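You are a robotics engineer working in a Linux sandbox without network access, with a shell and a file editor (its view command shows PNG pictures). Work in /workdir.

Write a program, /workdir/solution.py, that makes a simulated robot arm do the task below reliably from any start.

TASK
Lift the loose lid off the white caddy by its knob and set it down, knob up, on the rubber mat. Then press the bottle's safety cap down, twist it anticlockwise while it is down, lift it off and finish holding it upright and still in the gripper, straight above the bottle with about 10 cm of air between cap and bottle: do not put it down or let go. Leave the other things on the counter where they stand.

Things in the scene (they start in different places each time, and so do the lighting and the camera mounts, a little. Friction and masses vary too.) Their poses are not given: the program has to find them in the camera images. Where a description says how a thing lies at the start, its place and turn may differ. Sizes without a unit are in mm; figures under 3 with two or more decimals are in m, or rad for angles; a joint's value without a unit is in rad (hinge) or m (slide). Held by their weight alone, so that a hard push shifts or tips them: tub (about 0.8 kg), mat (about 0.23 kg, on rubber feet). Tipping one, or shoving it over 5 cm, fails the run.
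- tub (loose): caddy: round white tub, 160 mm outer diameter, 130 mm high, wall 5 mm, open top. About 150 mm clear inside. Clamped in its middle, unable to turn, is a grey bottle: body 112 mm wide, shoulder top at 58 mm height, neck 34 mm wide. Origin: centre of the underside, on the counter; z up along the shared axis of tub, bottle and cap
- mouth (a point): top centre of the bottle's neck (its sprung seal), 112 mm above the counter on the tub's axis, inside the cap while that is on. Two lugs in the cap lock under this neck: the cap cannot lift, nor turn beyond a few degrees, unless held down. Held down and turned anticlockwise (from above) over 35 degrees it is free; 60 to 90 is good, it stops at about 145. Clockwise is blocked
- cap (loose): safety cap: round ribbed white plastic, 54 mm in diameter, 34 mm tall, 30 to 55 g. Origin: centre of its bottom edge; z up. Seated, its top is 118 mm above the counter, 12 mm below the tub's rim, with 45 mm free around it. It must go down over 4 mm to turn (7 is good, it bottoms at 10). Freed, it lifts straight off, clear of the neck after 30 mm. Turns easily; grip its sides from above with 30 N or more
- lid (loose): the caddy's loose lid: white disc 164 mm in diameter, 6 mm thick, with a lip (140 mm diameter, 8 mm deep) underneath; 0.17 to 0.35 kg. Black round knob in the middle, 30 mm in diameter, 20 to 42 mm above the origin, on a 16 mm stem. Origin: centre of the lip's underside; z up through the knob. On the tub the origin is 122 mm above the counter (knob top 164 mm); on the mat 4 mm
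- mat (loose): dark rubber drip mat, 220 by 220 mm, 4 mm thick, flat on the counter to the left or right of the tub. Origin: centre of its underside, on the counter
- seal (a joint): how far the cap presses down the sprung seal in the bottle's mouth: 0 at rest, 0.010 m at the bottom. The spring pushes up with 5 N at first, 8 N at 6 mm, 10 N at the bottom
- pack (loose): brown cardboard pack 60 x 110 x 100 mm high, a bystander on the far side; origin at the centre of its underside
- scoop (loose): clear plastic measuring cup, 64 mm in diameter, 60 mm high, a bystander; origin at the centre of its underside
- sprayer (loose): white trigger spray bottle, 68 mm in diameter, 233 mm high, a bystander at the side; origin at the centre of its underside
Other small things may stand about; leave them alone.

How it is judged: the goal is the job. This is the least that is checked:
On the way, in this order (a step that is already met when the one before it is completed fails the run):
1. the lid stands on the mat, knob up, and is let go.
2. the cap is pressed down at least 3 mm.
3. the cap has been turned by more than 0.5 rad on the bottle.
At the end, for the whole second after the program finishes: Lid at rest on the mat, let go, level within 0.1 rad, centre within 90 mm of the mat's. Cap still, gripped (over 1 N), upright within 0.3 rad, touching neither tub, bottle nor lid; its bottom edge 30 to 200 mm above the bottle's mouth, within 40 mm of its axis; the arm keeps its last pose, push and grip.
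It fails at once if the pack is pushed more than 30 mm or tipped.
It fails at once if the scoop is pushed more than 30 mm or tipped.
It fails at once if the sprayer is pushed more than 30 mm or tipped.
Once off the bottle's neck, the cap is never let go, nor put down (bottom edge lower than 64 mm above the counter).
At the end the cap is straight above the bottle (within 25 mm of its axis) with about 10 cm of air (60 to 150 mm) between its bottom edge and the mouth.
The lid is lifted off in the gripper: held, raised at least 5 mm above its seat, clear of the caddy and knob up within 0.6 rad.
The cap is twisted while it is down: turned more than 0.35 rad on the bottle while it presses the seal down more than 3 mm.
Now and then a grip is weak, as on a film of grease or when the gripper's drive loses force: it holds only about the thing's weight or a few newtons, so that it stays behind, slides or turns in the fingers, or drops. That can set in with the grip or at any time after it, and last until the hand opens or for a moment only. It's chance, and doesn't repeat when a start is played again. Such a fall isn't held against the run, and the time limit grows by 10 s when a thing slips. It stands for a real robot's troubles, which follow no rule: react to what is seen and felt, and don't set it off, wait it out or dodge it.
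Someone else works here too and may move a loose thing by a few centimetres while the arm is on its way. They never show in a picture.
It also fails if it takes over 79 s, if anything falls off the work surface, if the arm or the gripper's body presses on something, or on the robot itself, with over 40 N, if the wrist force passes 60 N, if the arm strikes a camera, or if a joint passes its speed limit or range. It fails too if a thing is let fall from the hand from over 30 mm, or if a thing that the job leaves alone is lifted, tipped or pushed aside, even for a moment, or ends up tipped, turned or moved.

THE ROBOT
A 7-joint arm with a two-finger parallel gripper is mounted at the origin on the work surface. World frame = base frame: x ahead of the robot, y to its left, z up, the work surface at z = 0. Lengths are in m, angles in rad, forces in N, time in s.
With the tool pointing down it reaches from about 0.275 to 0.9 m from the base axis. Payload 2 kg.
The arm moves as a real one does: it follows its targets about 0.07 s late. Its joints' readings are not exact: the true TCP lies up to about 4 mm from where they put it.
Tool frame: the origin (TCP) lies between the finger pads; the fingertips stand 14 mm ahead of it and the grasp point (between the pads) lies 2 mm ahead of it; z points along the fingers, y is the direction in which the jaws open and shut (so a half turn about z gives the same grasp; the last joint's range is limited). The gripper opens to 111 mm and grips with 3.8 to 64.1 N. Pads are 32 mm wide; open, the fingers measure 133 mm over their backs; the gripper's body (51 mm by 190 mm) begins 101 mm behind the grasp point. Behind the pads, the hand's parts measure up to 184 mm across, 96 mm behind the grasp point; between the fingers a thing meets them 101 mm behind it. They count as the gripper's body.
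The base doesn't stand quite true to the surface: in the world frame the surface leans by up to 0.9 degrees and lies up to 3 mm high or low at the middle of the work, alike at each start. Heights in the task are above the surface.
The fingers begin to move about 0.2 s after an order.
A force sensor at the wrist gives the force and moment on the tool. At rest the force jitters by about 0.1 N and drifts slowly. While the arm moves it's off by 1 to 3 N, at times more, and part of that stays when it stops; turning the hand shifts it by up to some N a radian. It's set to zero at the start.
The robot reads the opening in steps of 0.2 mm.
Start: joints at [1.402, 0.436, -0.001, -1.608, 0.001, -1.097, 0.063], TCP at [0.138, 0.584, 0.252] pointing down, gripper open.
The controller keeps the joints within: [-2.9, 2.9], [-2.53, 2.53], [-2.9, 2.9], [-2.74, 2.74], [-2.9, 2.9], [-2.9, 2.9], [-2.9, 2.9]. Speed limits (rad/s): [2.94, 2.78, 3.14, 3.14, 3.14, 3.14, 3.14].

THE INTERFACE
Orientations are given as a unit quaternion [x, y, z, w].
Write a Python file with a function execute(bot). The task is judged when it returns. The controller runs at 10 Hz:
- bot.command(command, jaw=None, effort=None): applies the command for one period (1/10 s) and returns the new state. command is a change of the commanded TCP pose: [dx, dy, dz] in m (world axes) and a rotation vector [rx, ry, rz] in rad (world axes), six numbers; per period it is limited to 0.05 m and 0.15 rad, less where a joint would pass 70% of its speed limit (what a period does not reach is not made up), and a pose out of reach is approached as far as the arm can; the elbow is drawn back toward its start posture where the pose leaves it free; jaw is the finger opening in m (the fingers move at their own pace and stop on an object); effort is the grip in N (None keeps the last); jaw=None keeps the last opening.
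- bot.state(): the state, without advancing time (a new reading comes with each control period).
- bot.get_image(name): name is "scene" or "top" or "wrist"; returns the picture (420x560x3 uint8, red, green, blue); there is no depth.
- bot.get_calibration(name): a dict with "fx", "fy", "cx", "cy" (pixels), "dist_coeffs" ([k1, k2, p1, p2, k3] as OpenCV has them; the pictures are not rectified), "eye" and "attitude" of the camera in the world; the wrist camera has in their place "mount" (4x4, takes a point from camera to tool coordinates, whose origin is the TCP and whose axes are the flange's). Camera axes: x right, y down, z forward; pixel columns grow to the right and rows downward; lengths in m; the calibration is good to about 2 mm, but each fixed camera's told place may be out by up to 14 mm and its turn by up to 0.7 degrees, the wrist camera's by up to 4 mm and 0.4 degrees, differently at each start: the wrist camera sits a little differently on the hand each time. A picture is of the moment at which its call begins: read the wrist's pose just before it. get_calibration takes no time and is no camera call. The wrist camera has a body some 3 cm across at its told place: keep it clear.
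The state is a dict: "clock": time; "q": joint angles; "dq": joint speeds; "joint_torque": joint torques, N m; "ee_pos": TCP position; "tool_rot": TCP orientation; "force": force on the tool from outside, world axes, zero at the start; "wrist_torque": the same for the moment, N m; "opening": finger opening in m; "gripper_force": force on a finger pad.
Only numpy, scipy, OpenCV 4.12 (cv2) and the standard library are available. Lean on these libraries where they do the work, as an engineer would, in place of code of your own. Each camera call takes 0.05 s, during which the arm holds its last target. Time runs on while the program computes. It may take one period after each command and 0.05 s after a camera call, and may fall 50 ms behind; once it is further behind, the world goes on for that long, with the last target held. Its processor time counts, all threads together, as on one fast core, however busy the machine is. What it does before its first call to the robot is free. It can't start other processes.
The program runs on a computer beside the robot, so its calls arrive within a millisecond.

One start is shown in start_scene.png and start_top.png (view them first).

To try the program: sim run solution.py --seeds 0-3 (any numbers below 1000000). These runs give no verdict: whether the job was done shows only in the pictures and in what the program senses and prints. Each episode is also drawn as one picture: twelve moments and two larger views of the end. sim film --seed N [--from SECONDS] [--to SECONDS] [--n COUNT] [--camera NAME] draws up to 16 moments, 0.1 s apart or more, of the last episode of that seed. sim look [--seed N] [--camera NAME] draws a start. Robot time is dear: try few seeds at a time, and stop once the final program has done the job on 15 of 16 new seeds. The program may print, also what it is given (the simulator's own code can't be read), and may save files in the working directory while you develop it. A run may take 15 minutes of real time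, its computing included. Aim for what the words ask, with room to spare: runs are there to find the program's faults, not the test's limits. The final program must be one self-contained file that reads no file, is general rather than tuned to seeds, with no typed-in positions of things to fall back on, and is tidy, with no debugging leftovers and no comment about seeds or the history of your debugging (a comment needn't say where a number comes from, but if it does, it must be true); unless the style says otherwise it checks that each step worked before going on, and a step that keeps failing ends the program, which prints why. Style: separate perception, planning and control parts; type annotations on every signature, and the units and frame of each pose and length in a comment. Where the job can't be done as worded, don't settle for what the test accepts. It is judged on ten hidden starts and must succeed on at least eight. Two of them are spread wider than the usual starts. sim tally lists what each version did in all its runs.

View /workdir/start_scene.png

View /workdir/start_top.png

```bash
cd /workdir; ls -la; sim --help; sim run --help; sim look --help; sim film --help; nproc; python3 -V
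```

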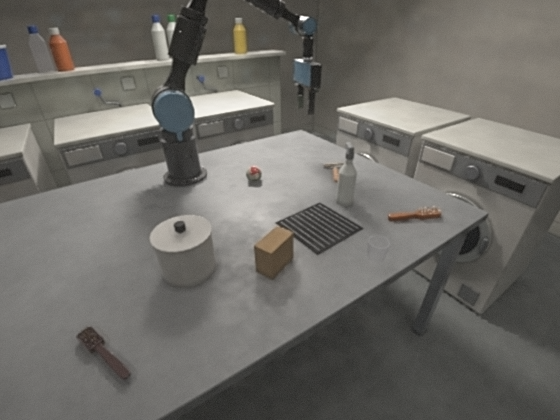

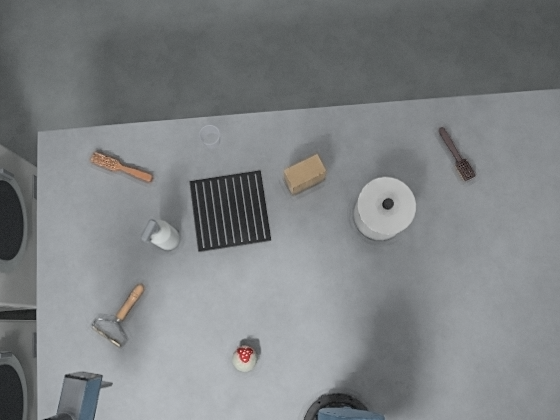

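```text
total 568
drwxr-xr-x  3 agent agent   4096 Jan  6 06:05 .
drwxr-xr-x 23 root  root    4096 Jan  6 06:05 ..
drwxr-xr-x  2 agent agent   4096 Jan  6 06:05 pics
-rw-r--r--  1 agent agent 302533 Jan  1  1970 start_scene.png
-rw-r--r--  1 agent agent 264839 Jan  1  1970 start_top.png
usage: sim [-h] {run,look,film,tally} ...

positional arguments:
  {run,look,film,tally}

options:
  -h, --help            show this help message and exit
usage: sim run [-h] [--seeds SEEDS] [--film] program

positional arguments:
  program

options:
  -h, --help     show this help message and exit
  --seeds SEEDS
  --film
usage: sim look [-h] [--seed SEED] [--camera CAMERA]

options:
  -h, --help       show this help message and exit
  --seed SEED
  --camera CAMERA
usage: sim film [-h] [--seed SEED] [--from START] [--to STOP] [--n N]
                [--camera CAMERA]

options:
  -h, --help       show this help message and exit
  --seed SEED
  --from START
  --to STOP
  --n N
  --camera CAMERA
4
Python 3.13.15
```

```bash
cd /workdir; for s in 0 1 2 3 4 5 6 7 8 9 10 11; do sim look --seed $s --camera top; done; sim look --seed 0 --camera wrist; sim look --seed 1; ls pics; sim tally; python3 -c "import cv2,scipy;print(cv2.__version__,scipy.__version__)"; pip list 2>/dev/null
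```

```text
picture: /workdir/pics/look_1.png
picture: /workdir/pics/look_2.png
picture: /workdir/pics/look_3.png
picture: /workdir/pics/look_4.png
picture: /workdir/pics/look_5.png
picture: /workdir/pics/look_6.png
picture: /workdir/pics/look_7.png
picture: /workdir/pics/look_8.png
picture: /workdir/pics/look_9.png
picture: /workdir/pics/look_10.png
picture: /workdir/pics/look_11.png
picture: /workdir/pics/look_12.png
picture: /workdir/pics/look_13.png
picture: /workdir/pics/look_14.png
look_1.png
look_10.png
look_11.png
look_12.png
look_13.png
look_14.png
look_2.png
look_3.png
look_4.png
look_5.png
look_6.png
look_7.png
look_8.png
look_9.png
no runs yet
4.12.0 1.16.1
```

```bash
cd /workdir; python3 -c "
import cv2,numpy as np
I=[cv2.imread(f'pics/look_{i}.png') for i in range(1,15)]
print([i.shape for i in I])
cv2.imwrite('m.png',np.vstack([np.hstack(I[r*3:r*3+3]) for r in range(4)]))
"
```

View /workdir/m.png

View /workdir/pics/look_13.png

```text
[(420, 560, 3), (420, 560, 3), (420, 560, 3), (420, 560, 3), (420, 560, 3), (420, 560, 3), (420, 560, 3), (420, 560, 3), (420, 560, 3), (420, 560, 3), (420, 560, 3), (420, 560, 3), (420, 560, 3), (420, 560, 3)]
```

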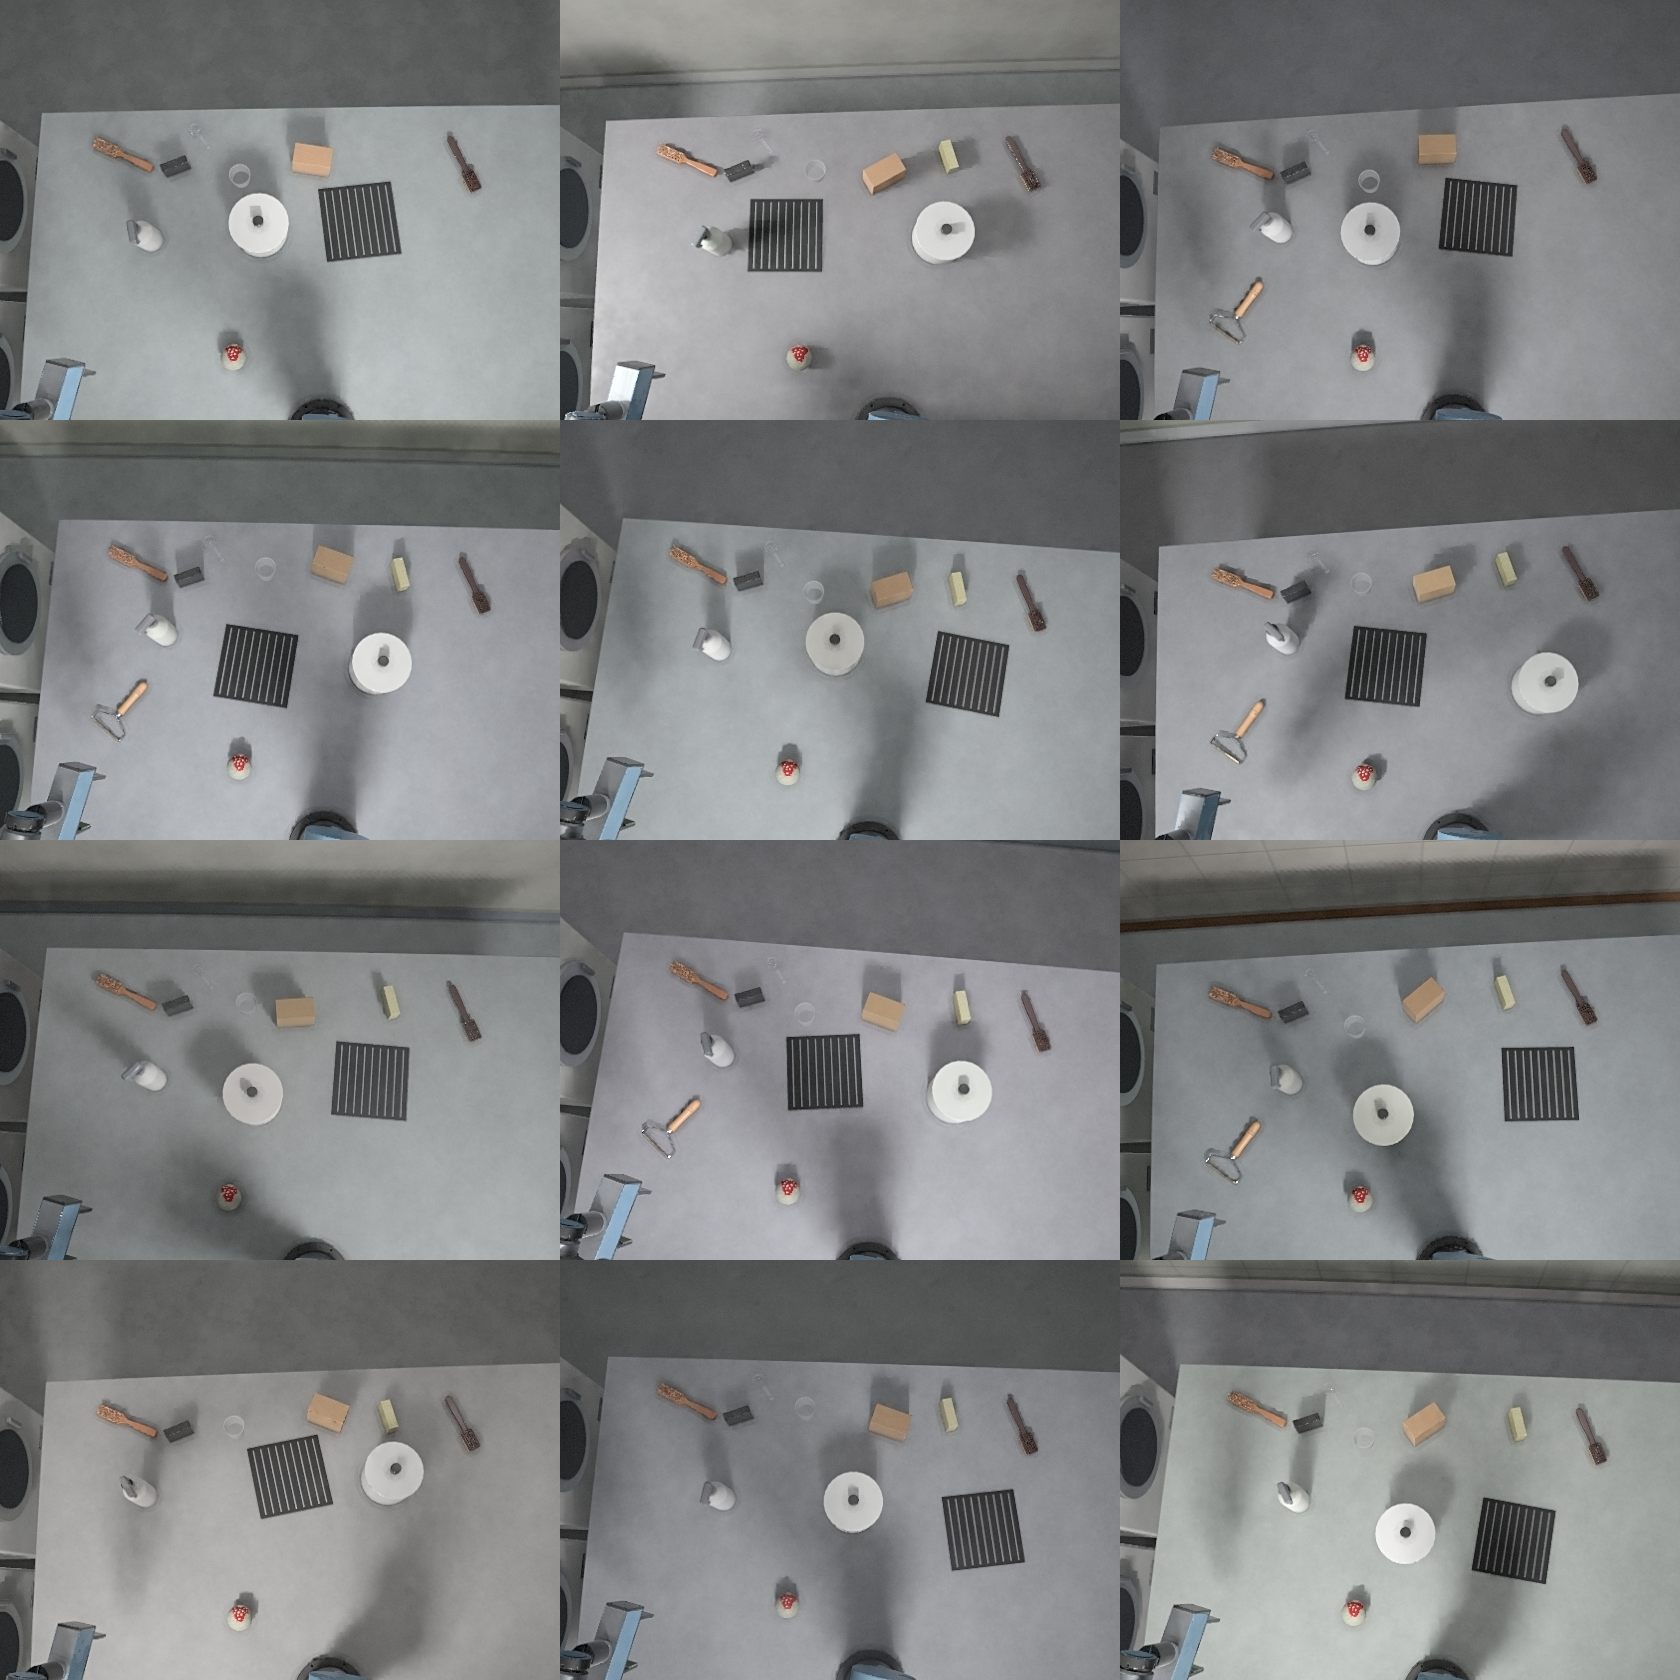

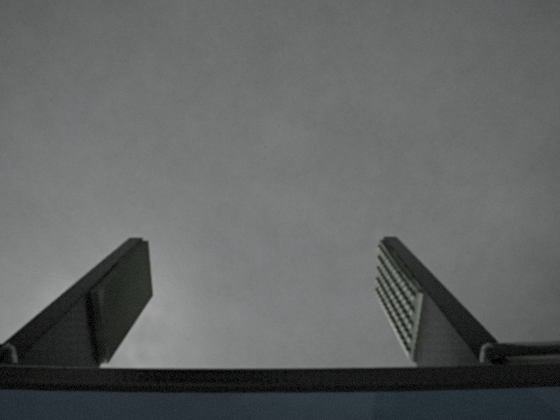

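```bash
cd /workdir; mkdir -p dev; cat > dev/p0.py <<'E'
import numpy as np, pickle
def execute(bot):
    np.set_printoptions(precision=4,suppress=True)
    print(bot.state())
    for n in ("scene","top","wrist"): print(n,bot.get_calibration(n))
E
sim run dev/p0.py --seeds 0
```

```text
seed 0: ran (1.3 s)
  peaks (forces smoothed over 0.04 s; joint_speed as a share of its limit): {'wrist_N': 0.02, 'joint_speed': 0.0}
  printed:
    {'clock': 0.0, 'q': array([ 1.4024,  0.437 , -0.0011, -1.6082,  0.0007, -1.0971,  0.063 ]), 'dq': array([-0.0016, -0.0005, -0.0012, -0.0002,  0.0011,  0.0038,  0.0002]), 'joint_torque': array([  0.3884, -39.5713,  -1.9262,  15.1546,  -0.678 ,  -0.0231,
             0.0039]), 'ee_pos': array([0.1383, 0.5838, 0.2521]), 'tool_rot': array([ 0.7844,  0.6202, -0.0003,  0.0002]), 'force': array([0., 0., 0.]), 'wrist_torque': array([-0.0024, -0.0015, -0.0036]), 'gripper_force': 0.0, 'opening': 0.111251}
    scene {'fx': 297.3600397239454, 'fy': 297.3600397239454, 'cx': 283.25327011935315, 'cy': 211.42344669864477, 'dist_coeffs': array([-0.0544,  0.    ,  0.    ,  0.    ,  0.    ]), 'eye': array([ 1.2724, -0.3336,  0.6295]), 'attitude': array([ 0.7788,  0.421 , -0.2145, -0.4126])}
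    top {'fx': 563.8697276074012, 'fy': 563.8697276074012, 'cx': 287.55629241571035, 'cy': 200.26121468058486, 'dist_coeffs': array([-0.0548,  0.    ,  0.    ,  0.    ,  0.    ]), 'eye': array([0.3029, 0.0838, 1.6407]), 'attitude': array([-0.6934,  0.712 , -0.077 ,  0.0791])}
    wrist {'fx': 423.19687092647183, 'fy': 423.19687092647183, 'cx': 281.48029089086015, 'cy': 209.0881643576533, 'dist_coeffs': array([-0.0564,  0.    ,  0.    ,  0.    ,  0.    ]), 'mount': array([[ 0.0011, -0.9711, -0.2388,  0.0759],
           [ 1.    ,  0.0012,  0.    ,  0.0103],
           [ 0.0003, -0.2388,  0.9711, -0.1839],
           [ 0.    ,  0.    ,  0.    ,  1.    ]])}
1 run
```

```bash
cd /workdir; for s in $(seq 12 35); do sim look --seed $s --camera top; done >/dev/null; for s in 1 3 5 7 9 11; do sim look --seed $s --camera scene; done; python3 -c "
import cv2,numpy as np
I=[cv2.imread(f'pics/look_{i}.png') for i in range(15,39)]
cv2.imwrite('m.png',cv2.resize(np.vstack([np.hstack(I[r*4:r*4+4]) for r in range(6)]),None,fx=.75,fy=.75,interpolation=cv2.INTER_AREA))
I=[cv2.imread(f'pics/look_{i}.png') for i in range(39,45)]
cv2.imwrite('m2.png',np.vstack([np.hstack(I[r*3:r*3+3]) for r in range(2)]))
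"
```

View /workdir/m.png

View /workdir/m2.png

```text
picture: /workdir/pics/look_39.png
picture: /workdir/pics/look_40.png
picture: /workdir/pics/look_41.png
picture: /workdir/pics/look_42.png
picture: /workdir/pics/look_43.png
picture: /workdir/pics/look_44.png
```

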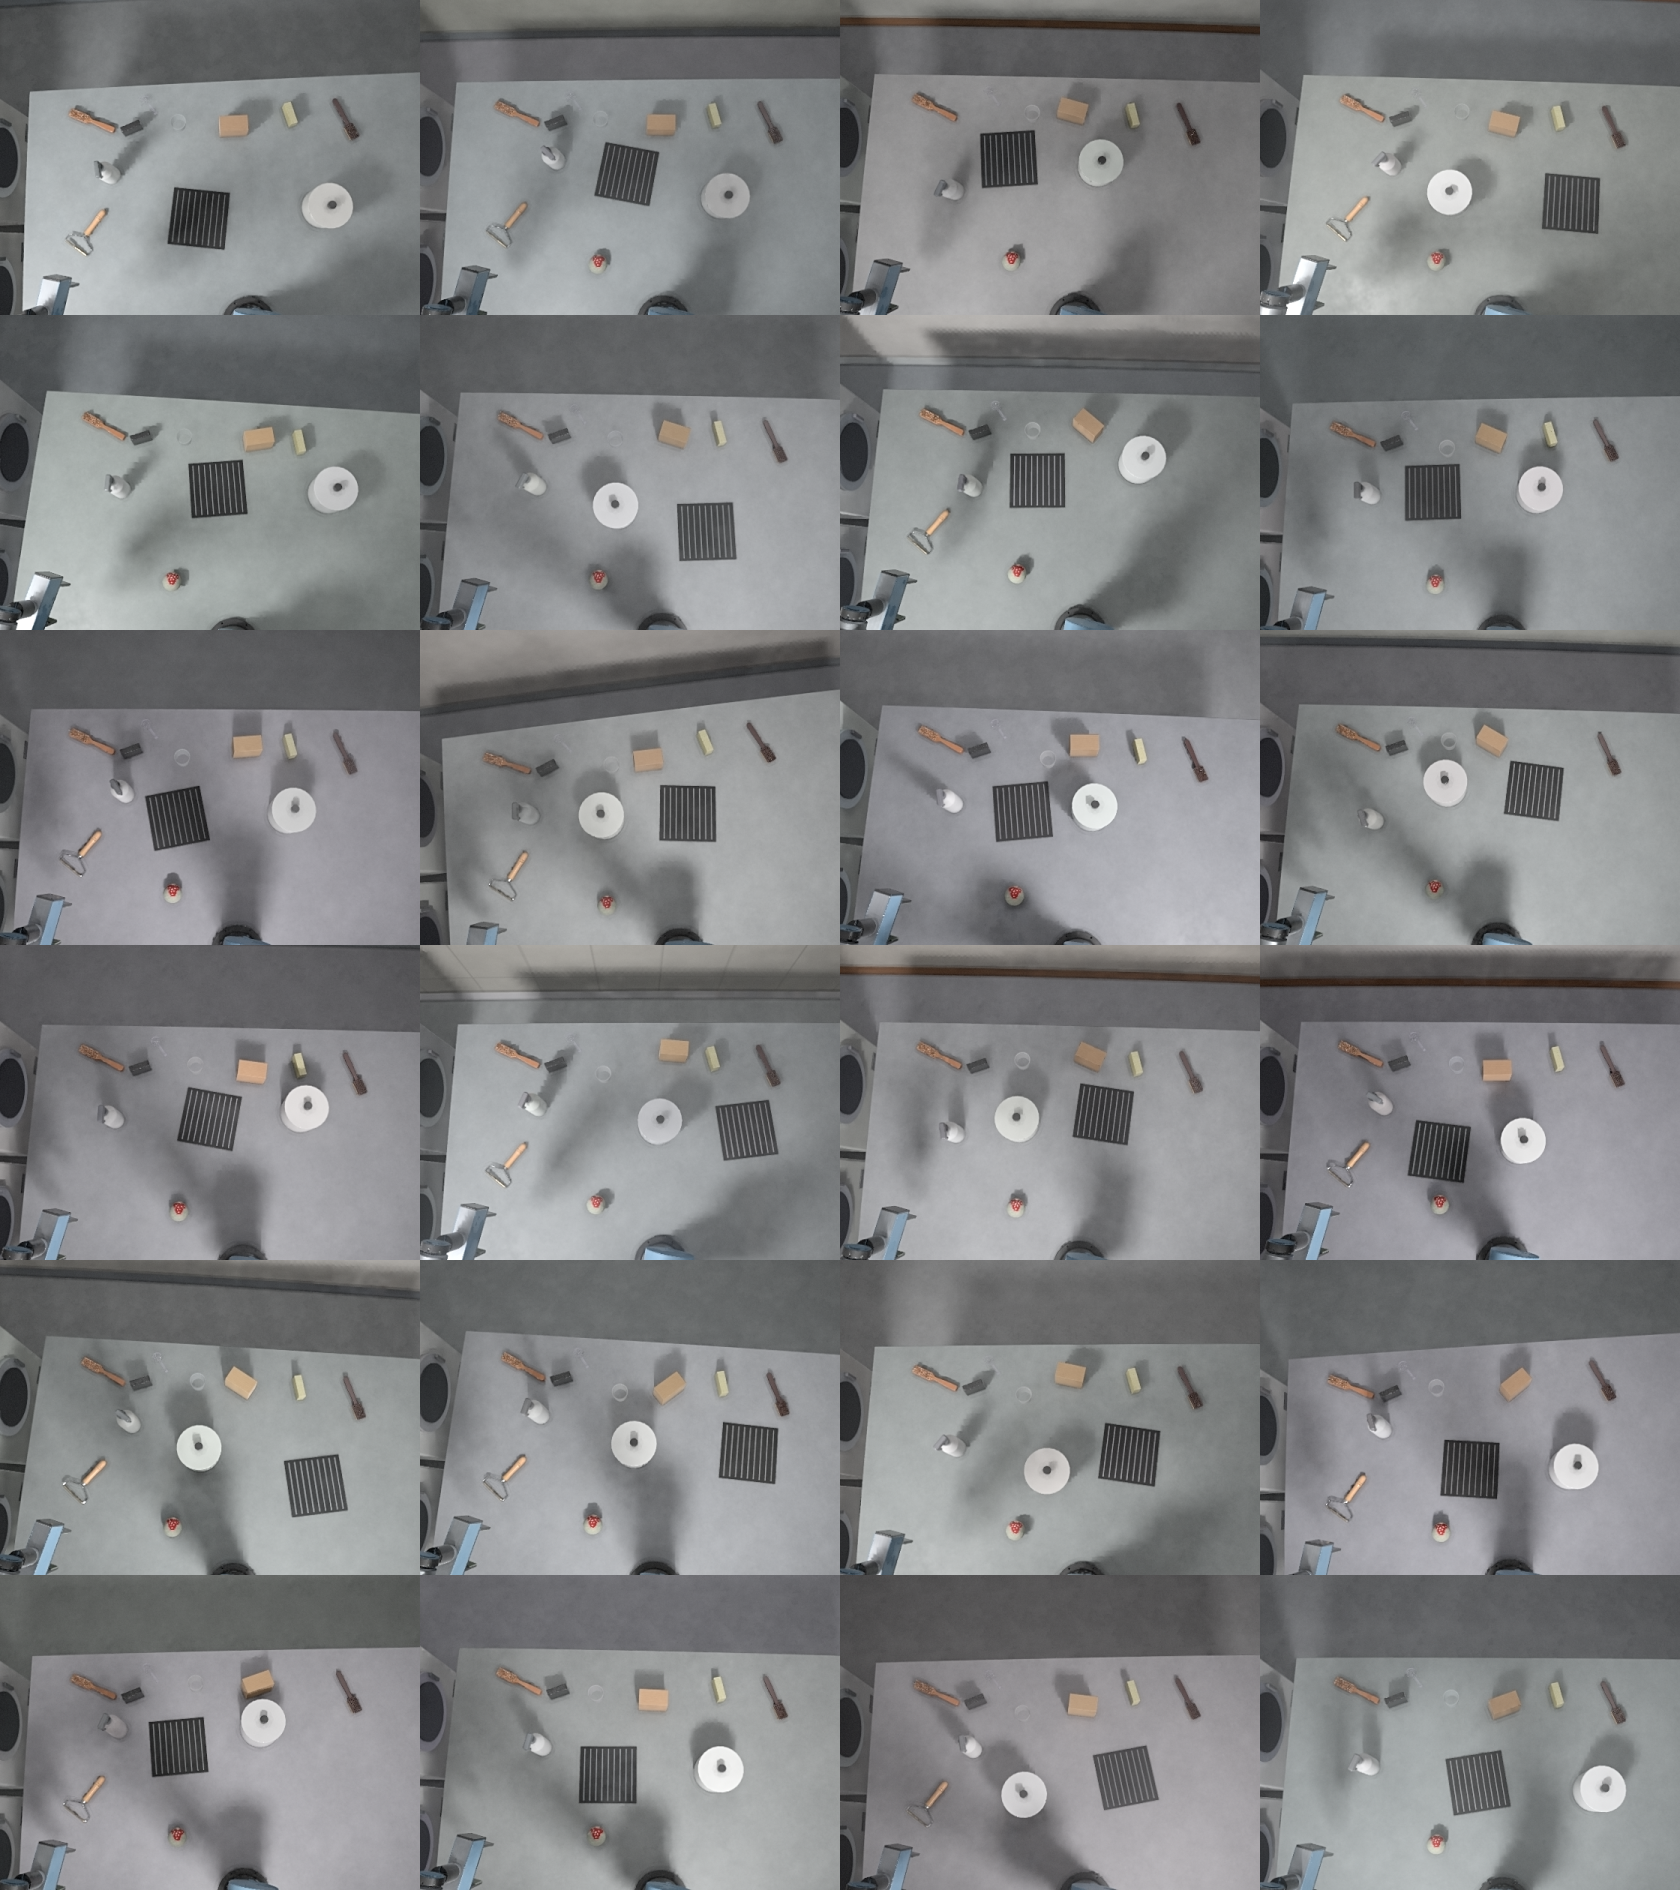

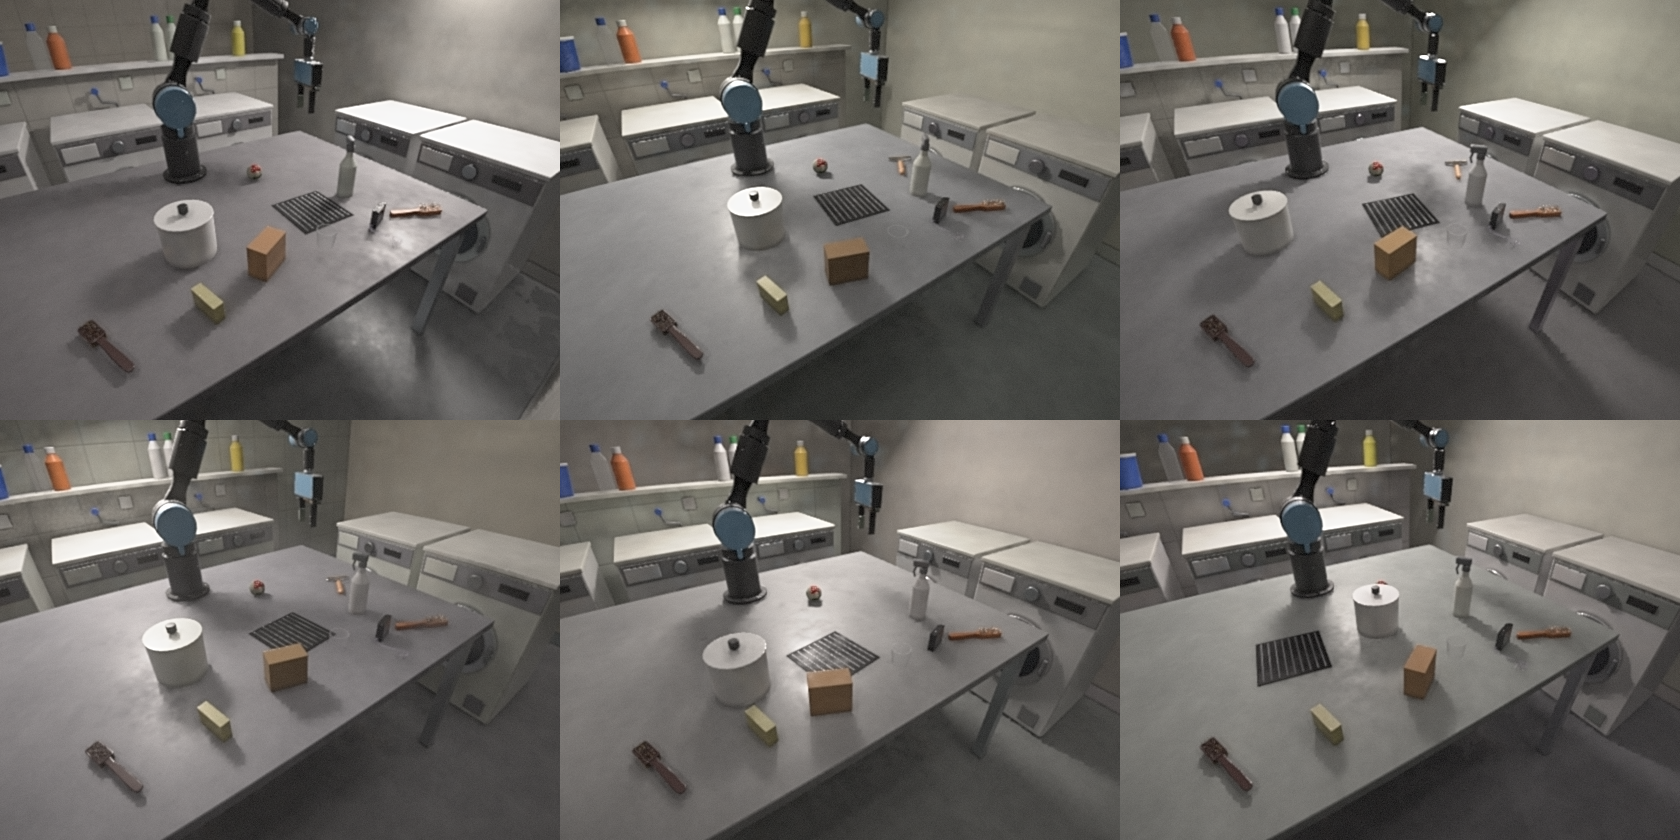

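```bash
cd /workdir; cat > dev/per.py <<'E'
from __future__ import annotations
from dataclasses import dataclass
import cv2, numpy as np
from scipy.spatial.transform import Rotation
Array=np.ndarray
@dataclass
class View:
    shade: Array
    calib: dict
    eye: Array
    axes: Array
    def project(self, points):
        local=(points-self.eye)@self.axes
        xy=local[...,:2]/np.maximum(local[...,2:],1e-3)
        r2=np.minimum((xy**2).sum(-1,keepdims=True),4.0)
        c=self.calib; k=c["dist_coeffs"]
        return xy*(1+k[0]*r2+k[1]*r2**2)*[c["fx"],c["fy"]]+[c["cx"],c["cy"]]
    def sample(self, points):
        px=self.project(points).astype(np.float32)
        return cv2.remap(self.shade,px,None,cv2.INTER_LINEAR,borderMode=cv2.BORDER_REPLICATE)
def shade(img): return np.log(cv2.cvtColor(img,cv2.COLOR_RGB2GRAY).astype(np.float32)+15)
def grid(c,half,z,step):
    t=np.arange(-round(half/step),round(half/step)+1)*step
    X,Y=np.meshgrid(c[0]+t,c[1]+t)
    return np.dstack([X,Y,np.full_like(X,z)])
def edges(v,g,soft=.03):
    p=cv2.GaussianBlur(v.sample(g),(0,0),1.0)
    e=np.dstack([cv2.Sobel(p,-1,1,0,scale=1/8),cv2.Sobel(p,-1,0,1,scale=1/8)])
    return e/(np.linalg.norm(e,axis=2,keepdims=True)+soft)
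def match(e,pts,nrm,step):
    ij=np.round(pts/step).astype(int); r=np.abs(ij).max()
    k=np.zeros((2*r+1,2*r+1,2),np.float32)
    np.add.at(k,(ij[:,1]+r,ij[:,0]+r),nrm/len(pts))
    return sum(cv2.filter2D(e[...,a],-1,k[...,a],borderType=cv2.BORDER_CONSTANT) for a in (0,1))
A=np.linspace(0,2*np.pi,180,endpoint=False); U=np.c_[np.cos(A),np.sin(A)]
def find_lid(v,c,half,z,step=.003):
    g=grid(c,half,z,step); e=edges(v,g)
    rim=match(e,U*.082,-U,step)
    e=edges(v,v.eye+(g-v.eye)*(z+.022-v.eye[2])/(z-v.eye[2])*[0,0,1]+(g-v.eye)*[1,1,0],.08)
    knob=match(e,U*.015,U,step)
    s=cv2.dilate(np.maximum(rim,0),np.ones((3,3)))*np.maximum(knob,0)
    i=np.unravel_index(s.argmax(),s.shape); s2=s.copy(); s2[np.linalg.norm(g-g[i],axis=2)<.04]=0
    return g[i],s[i],s2.max()
def find_mat(v,c,half,step=.004):
    g=grid(c,half,.004,step); e=edges(v,g,.06)
    t=np.linspace(-.11,.11,56); best=None
    for a in np.radians(np.arange(0,90,3)):
        n=np.array([[np.cos(b),np.sin(b)] for b in a+np.arange(4)*np.pi/2])
        pts=(n[:,None]*.11+t[None,:,None]*np.roll(n,1,0)[:,None]).reshape(-1,2)
        s=match(e,pts,np.repeat(n,len(t),0),step)
        best=s if best is None else np.maximum(best,s)
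    s=best
    i=np.unravel_index(s.argmax(),s.shape); s2=s.copy(); s2[np.linalg.norm(g-g[i],axis=2)<.04]=0
    return g[i],s[i],s2.max()
E
cat > dev/t0.py <<'E'
import sys,time; sys.path.insert(0,'dev')
from per import *
c={'fx': 563.87, 'fy': 563.87, 'cx': 287.556, 'cy': 200.26, 'dist_coeffs':[-0.0548,0,0,0,0]}
for i in list(range(1,13))+list(range(15,39)):
    im=cv2.imread(f'pics/look_{i}.png')[...,::-1].copy()
    v=View(shade(im),c,np.array([0.3029, 0.0838, 1.6407]),Rotation.from_quat([-0.6934,0.712,-0.077,0.0791]).as_matrix())
    t=time.time(); a=find_lid(v,(.5,0),.6,.136); t1=time.time(); b=find_mat(v,(.5,0),.65)
    print(i,a[0].round(3),'%.2f %.2f'%a[1:],b[0].round(3),'%.2f %.2f'%b[1:],'%.2f %.2f'%(t1-t,time.time()-t1))
E
python3 dev/t0.py
```

```text
1 [0.584 0.165 0.136] 0.57 0.04 [ 0.604 -0.124  0.004] 0.79 0.46 0.26 0.58
2 [ 0.551 -0.177  0.136] 0.51 0.05 [0.572 0.268 0.004] 0.75 0.47 0.17 0.55
3 [0.56  0.186 0.136] 0.57 0.05 [ 0.616 -0.124  0.004] 0.78 0.46 0.17 0.60
4 [ 0.521 -0.165  0.136] 0.56 0.04 [0.54  0.18  0.004] 0.79 0.46 0.13 0.54
5 [0.584 0.12  0.136] 0.52 0.04 [ 0.504 -0.264  0.004] 0.77 0.45 0.16 0.77
6 [ 0.464 -0.288  0.136] 0.50 0.04 [0.536 0.152 0.004] 0.79 0.48 0.15 0.72
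7 [0.5   0.183 0.136] 0.51 0.05 [ 0.544 -0.156  0.004] 0.77 0.44 0.16 0.68
8 [ 0.497 -0.219  0.136] 0.52 0.05 [0.58  0.156 0.004] 0.78 0.46 0.15 0.75
9 [0.443 0.156 0.136] 0.60 0.04 [ 0.532 -0.3    0.004] 0.78 0.47 0.15 0.72
10 [ 0.608 -0.204  0.136] 0.46 0.03 [0.624 0.08  0.004] 0.77 0.46 0.13 0.63
11 [0.53  0.072 0.136] 0.59 0.04 [ 0.456 -0.304  0.004] 0.76 0.45 0.13 0.74
12 [0.446 0.096 0.136] 0.53 0.04 [ 0.428 -0.216  0.004] 0.80 0.49 0.14 0.65
15 [ 0.431 -0.318  0.136] 0.47 0.07 [0.408 0.156 0.004] 0.81 0.50 0.15 0.64
16 [ 0.467 -0.237  0.136] 0.46 0.03 [0.58  0.12  0.004] 0.77 0.46 0.14 0.62
17 [ 0.596 -0.078  0.136] 0.52 0.05 [0.644 0.272 0.004] 0.80 0.47 0.13 0.60
18 [0.494 0.18  0.136] 0.52 0.03 [ 0.452 -0.28   0.004] 0.75 0.45 0.14 0.61
19 [ 0.545 -0.348  0.136] 0.52 0.04 [0.58  0.08  0.004] 0.80 0.47 0.15 0.70
20 [0.5   0.162 0.136] 0.54 0.03 [ 0.404 -0.18   0.004] 0.74 0.44 0.16 0.62
21 [ 0.665 -0.24   0.136] 0.48 0.05 [0.616 0.156 0.004] 0.75 0.45 0.14 0.66
22 [ 0.551 -0.147  0.136] 0.53 0.06 [0.572 0.256 0.004] 0.73 0.43 0.17 0.72
23 [ 0.527 -0.195  0.136] 0.43 0.05 [0.528 0.24  0.004] 0.79 0.49 0.16 0.69
24 [0.521 0.213 0.136] 0.53 0.04 [ 0.536 -0.116  0.004] 0.79 0.47 0.15 0.69
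25 [ 0.545 -0.051  0.136] 0.56 0.06 [0.552 0.22  0.004] 0.78 0.45 0.17 0.69
26 [0.641 0.195 0.136] 0.51 0.03 [ 0.624 -0.144  0.004] 0.77 0.47 0.15 0.67
27 [ 0.59  -0.243  0.136] 0.51 0.05 [0.58  0.112 0.004] 0.77 0.45 0.15 0.62
28 [0.548 0.    0.136] 0.47 0.05 [ 0.524 -0.344  0.004] 0.73 0.43 0.13 0.60
29 [0.563 0.228 0.136] 0.52 0.04 [ 0.592 -0.1    0.004] 0.76 0.47 0.14 0.67
30 [ 0.473 -0.081  0.136] 0.59 0.04 [0.456 0.232 0.004] 0.78 0.51 0.16 0.64
31 [0.509 0.15  0.136] 0.60 0.04 [ 0.368 -0.288  0.004] 0.76 0.46 0.17 0.78
32 [0.521 0.093 0.136] 0.60 0.05 [ 0.492 -0.352  0.004] 0.80 0.47 0.18 0.76
33 [0.425 0.12  0.136] 0.56 0.05 [ 0.488 -0.196  0.004] 0.79 0.46 0.14 0.62
34 [ 0.431 -0.267  0.136] 0.54 0.05 [0.44  0.112 0.004] 0.79 0.48 0.14 0.56
35 [ 0.656 -0.09   0.136] 0.53 0.05 [0.592 0.236 0.004] 0.81 0.49 0.15 0.59
36 [ 0.473 -0.213  0.136] 0.57 0.04 [0.48  0.196 0.004] 0.78 0.47 0.13 0.60
37 [0.395 0.204 0.136] 0.55 0.04 [ 0.46  -0.18   0.004] 0.72 0.41 0.13 0.75
38 [ 0.401 -0.36   0.136] 0.50 0.04 [0.448 0.084 0.004] 0.72 0.43 0.16 0.64
```

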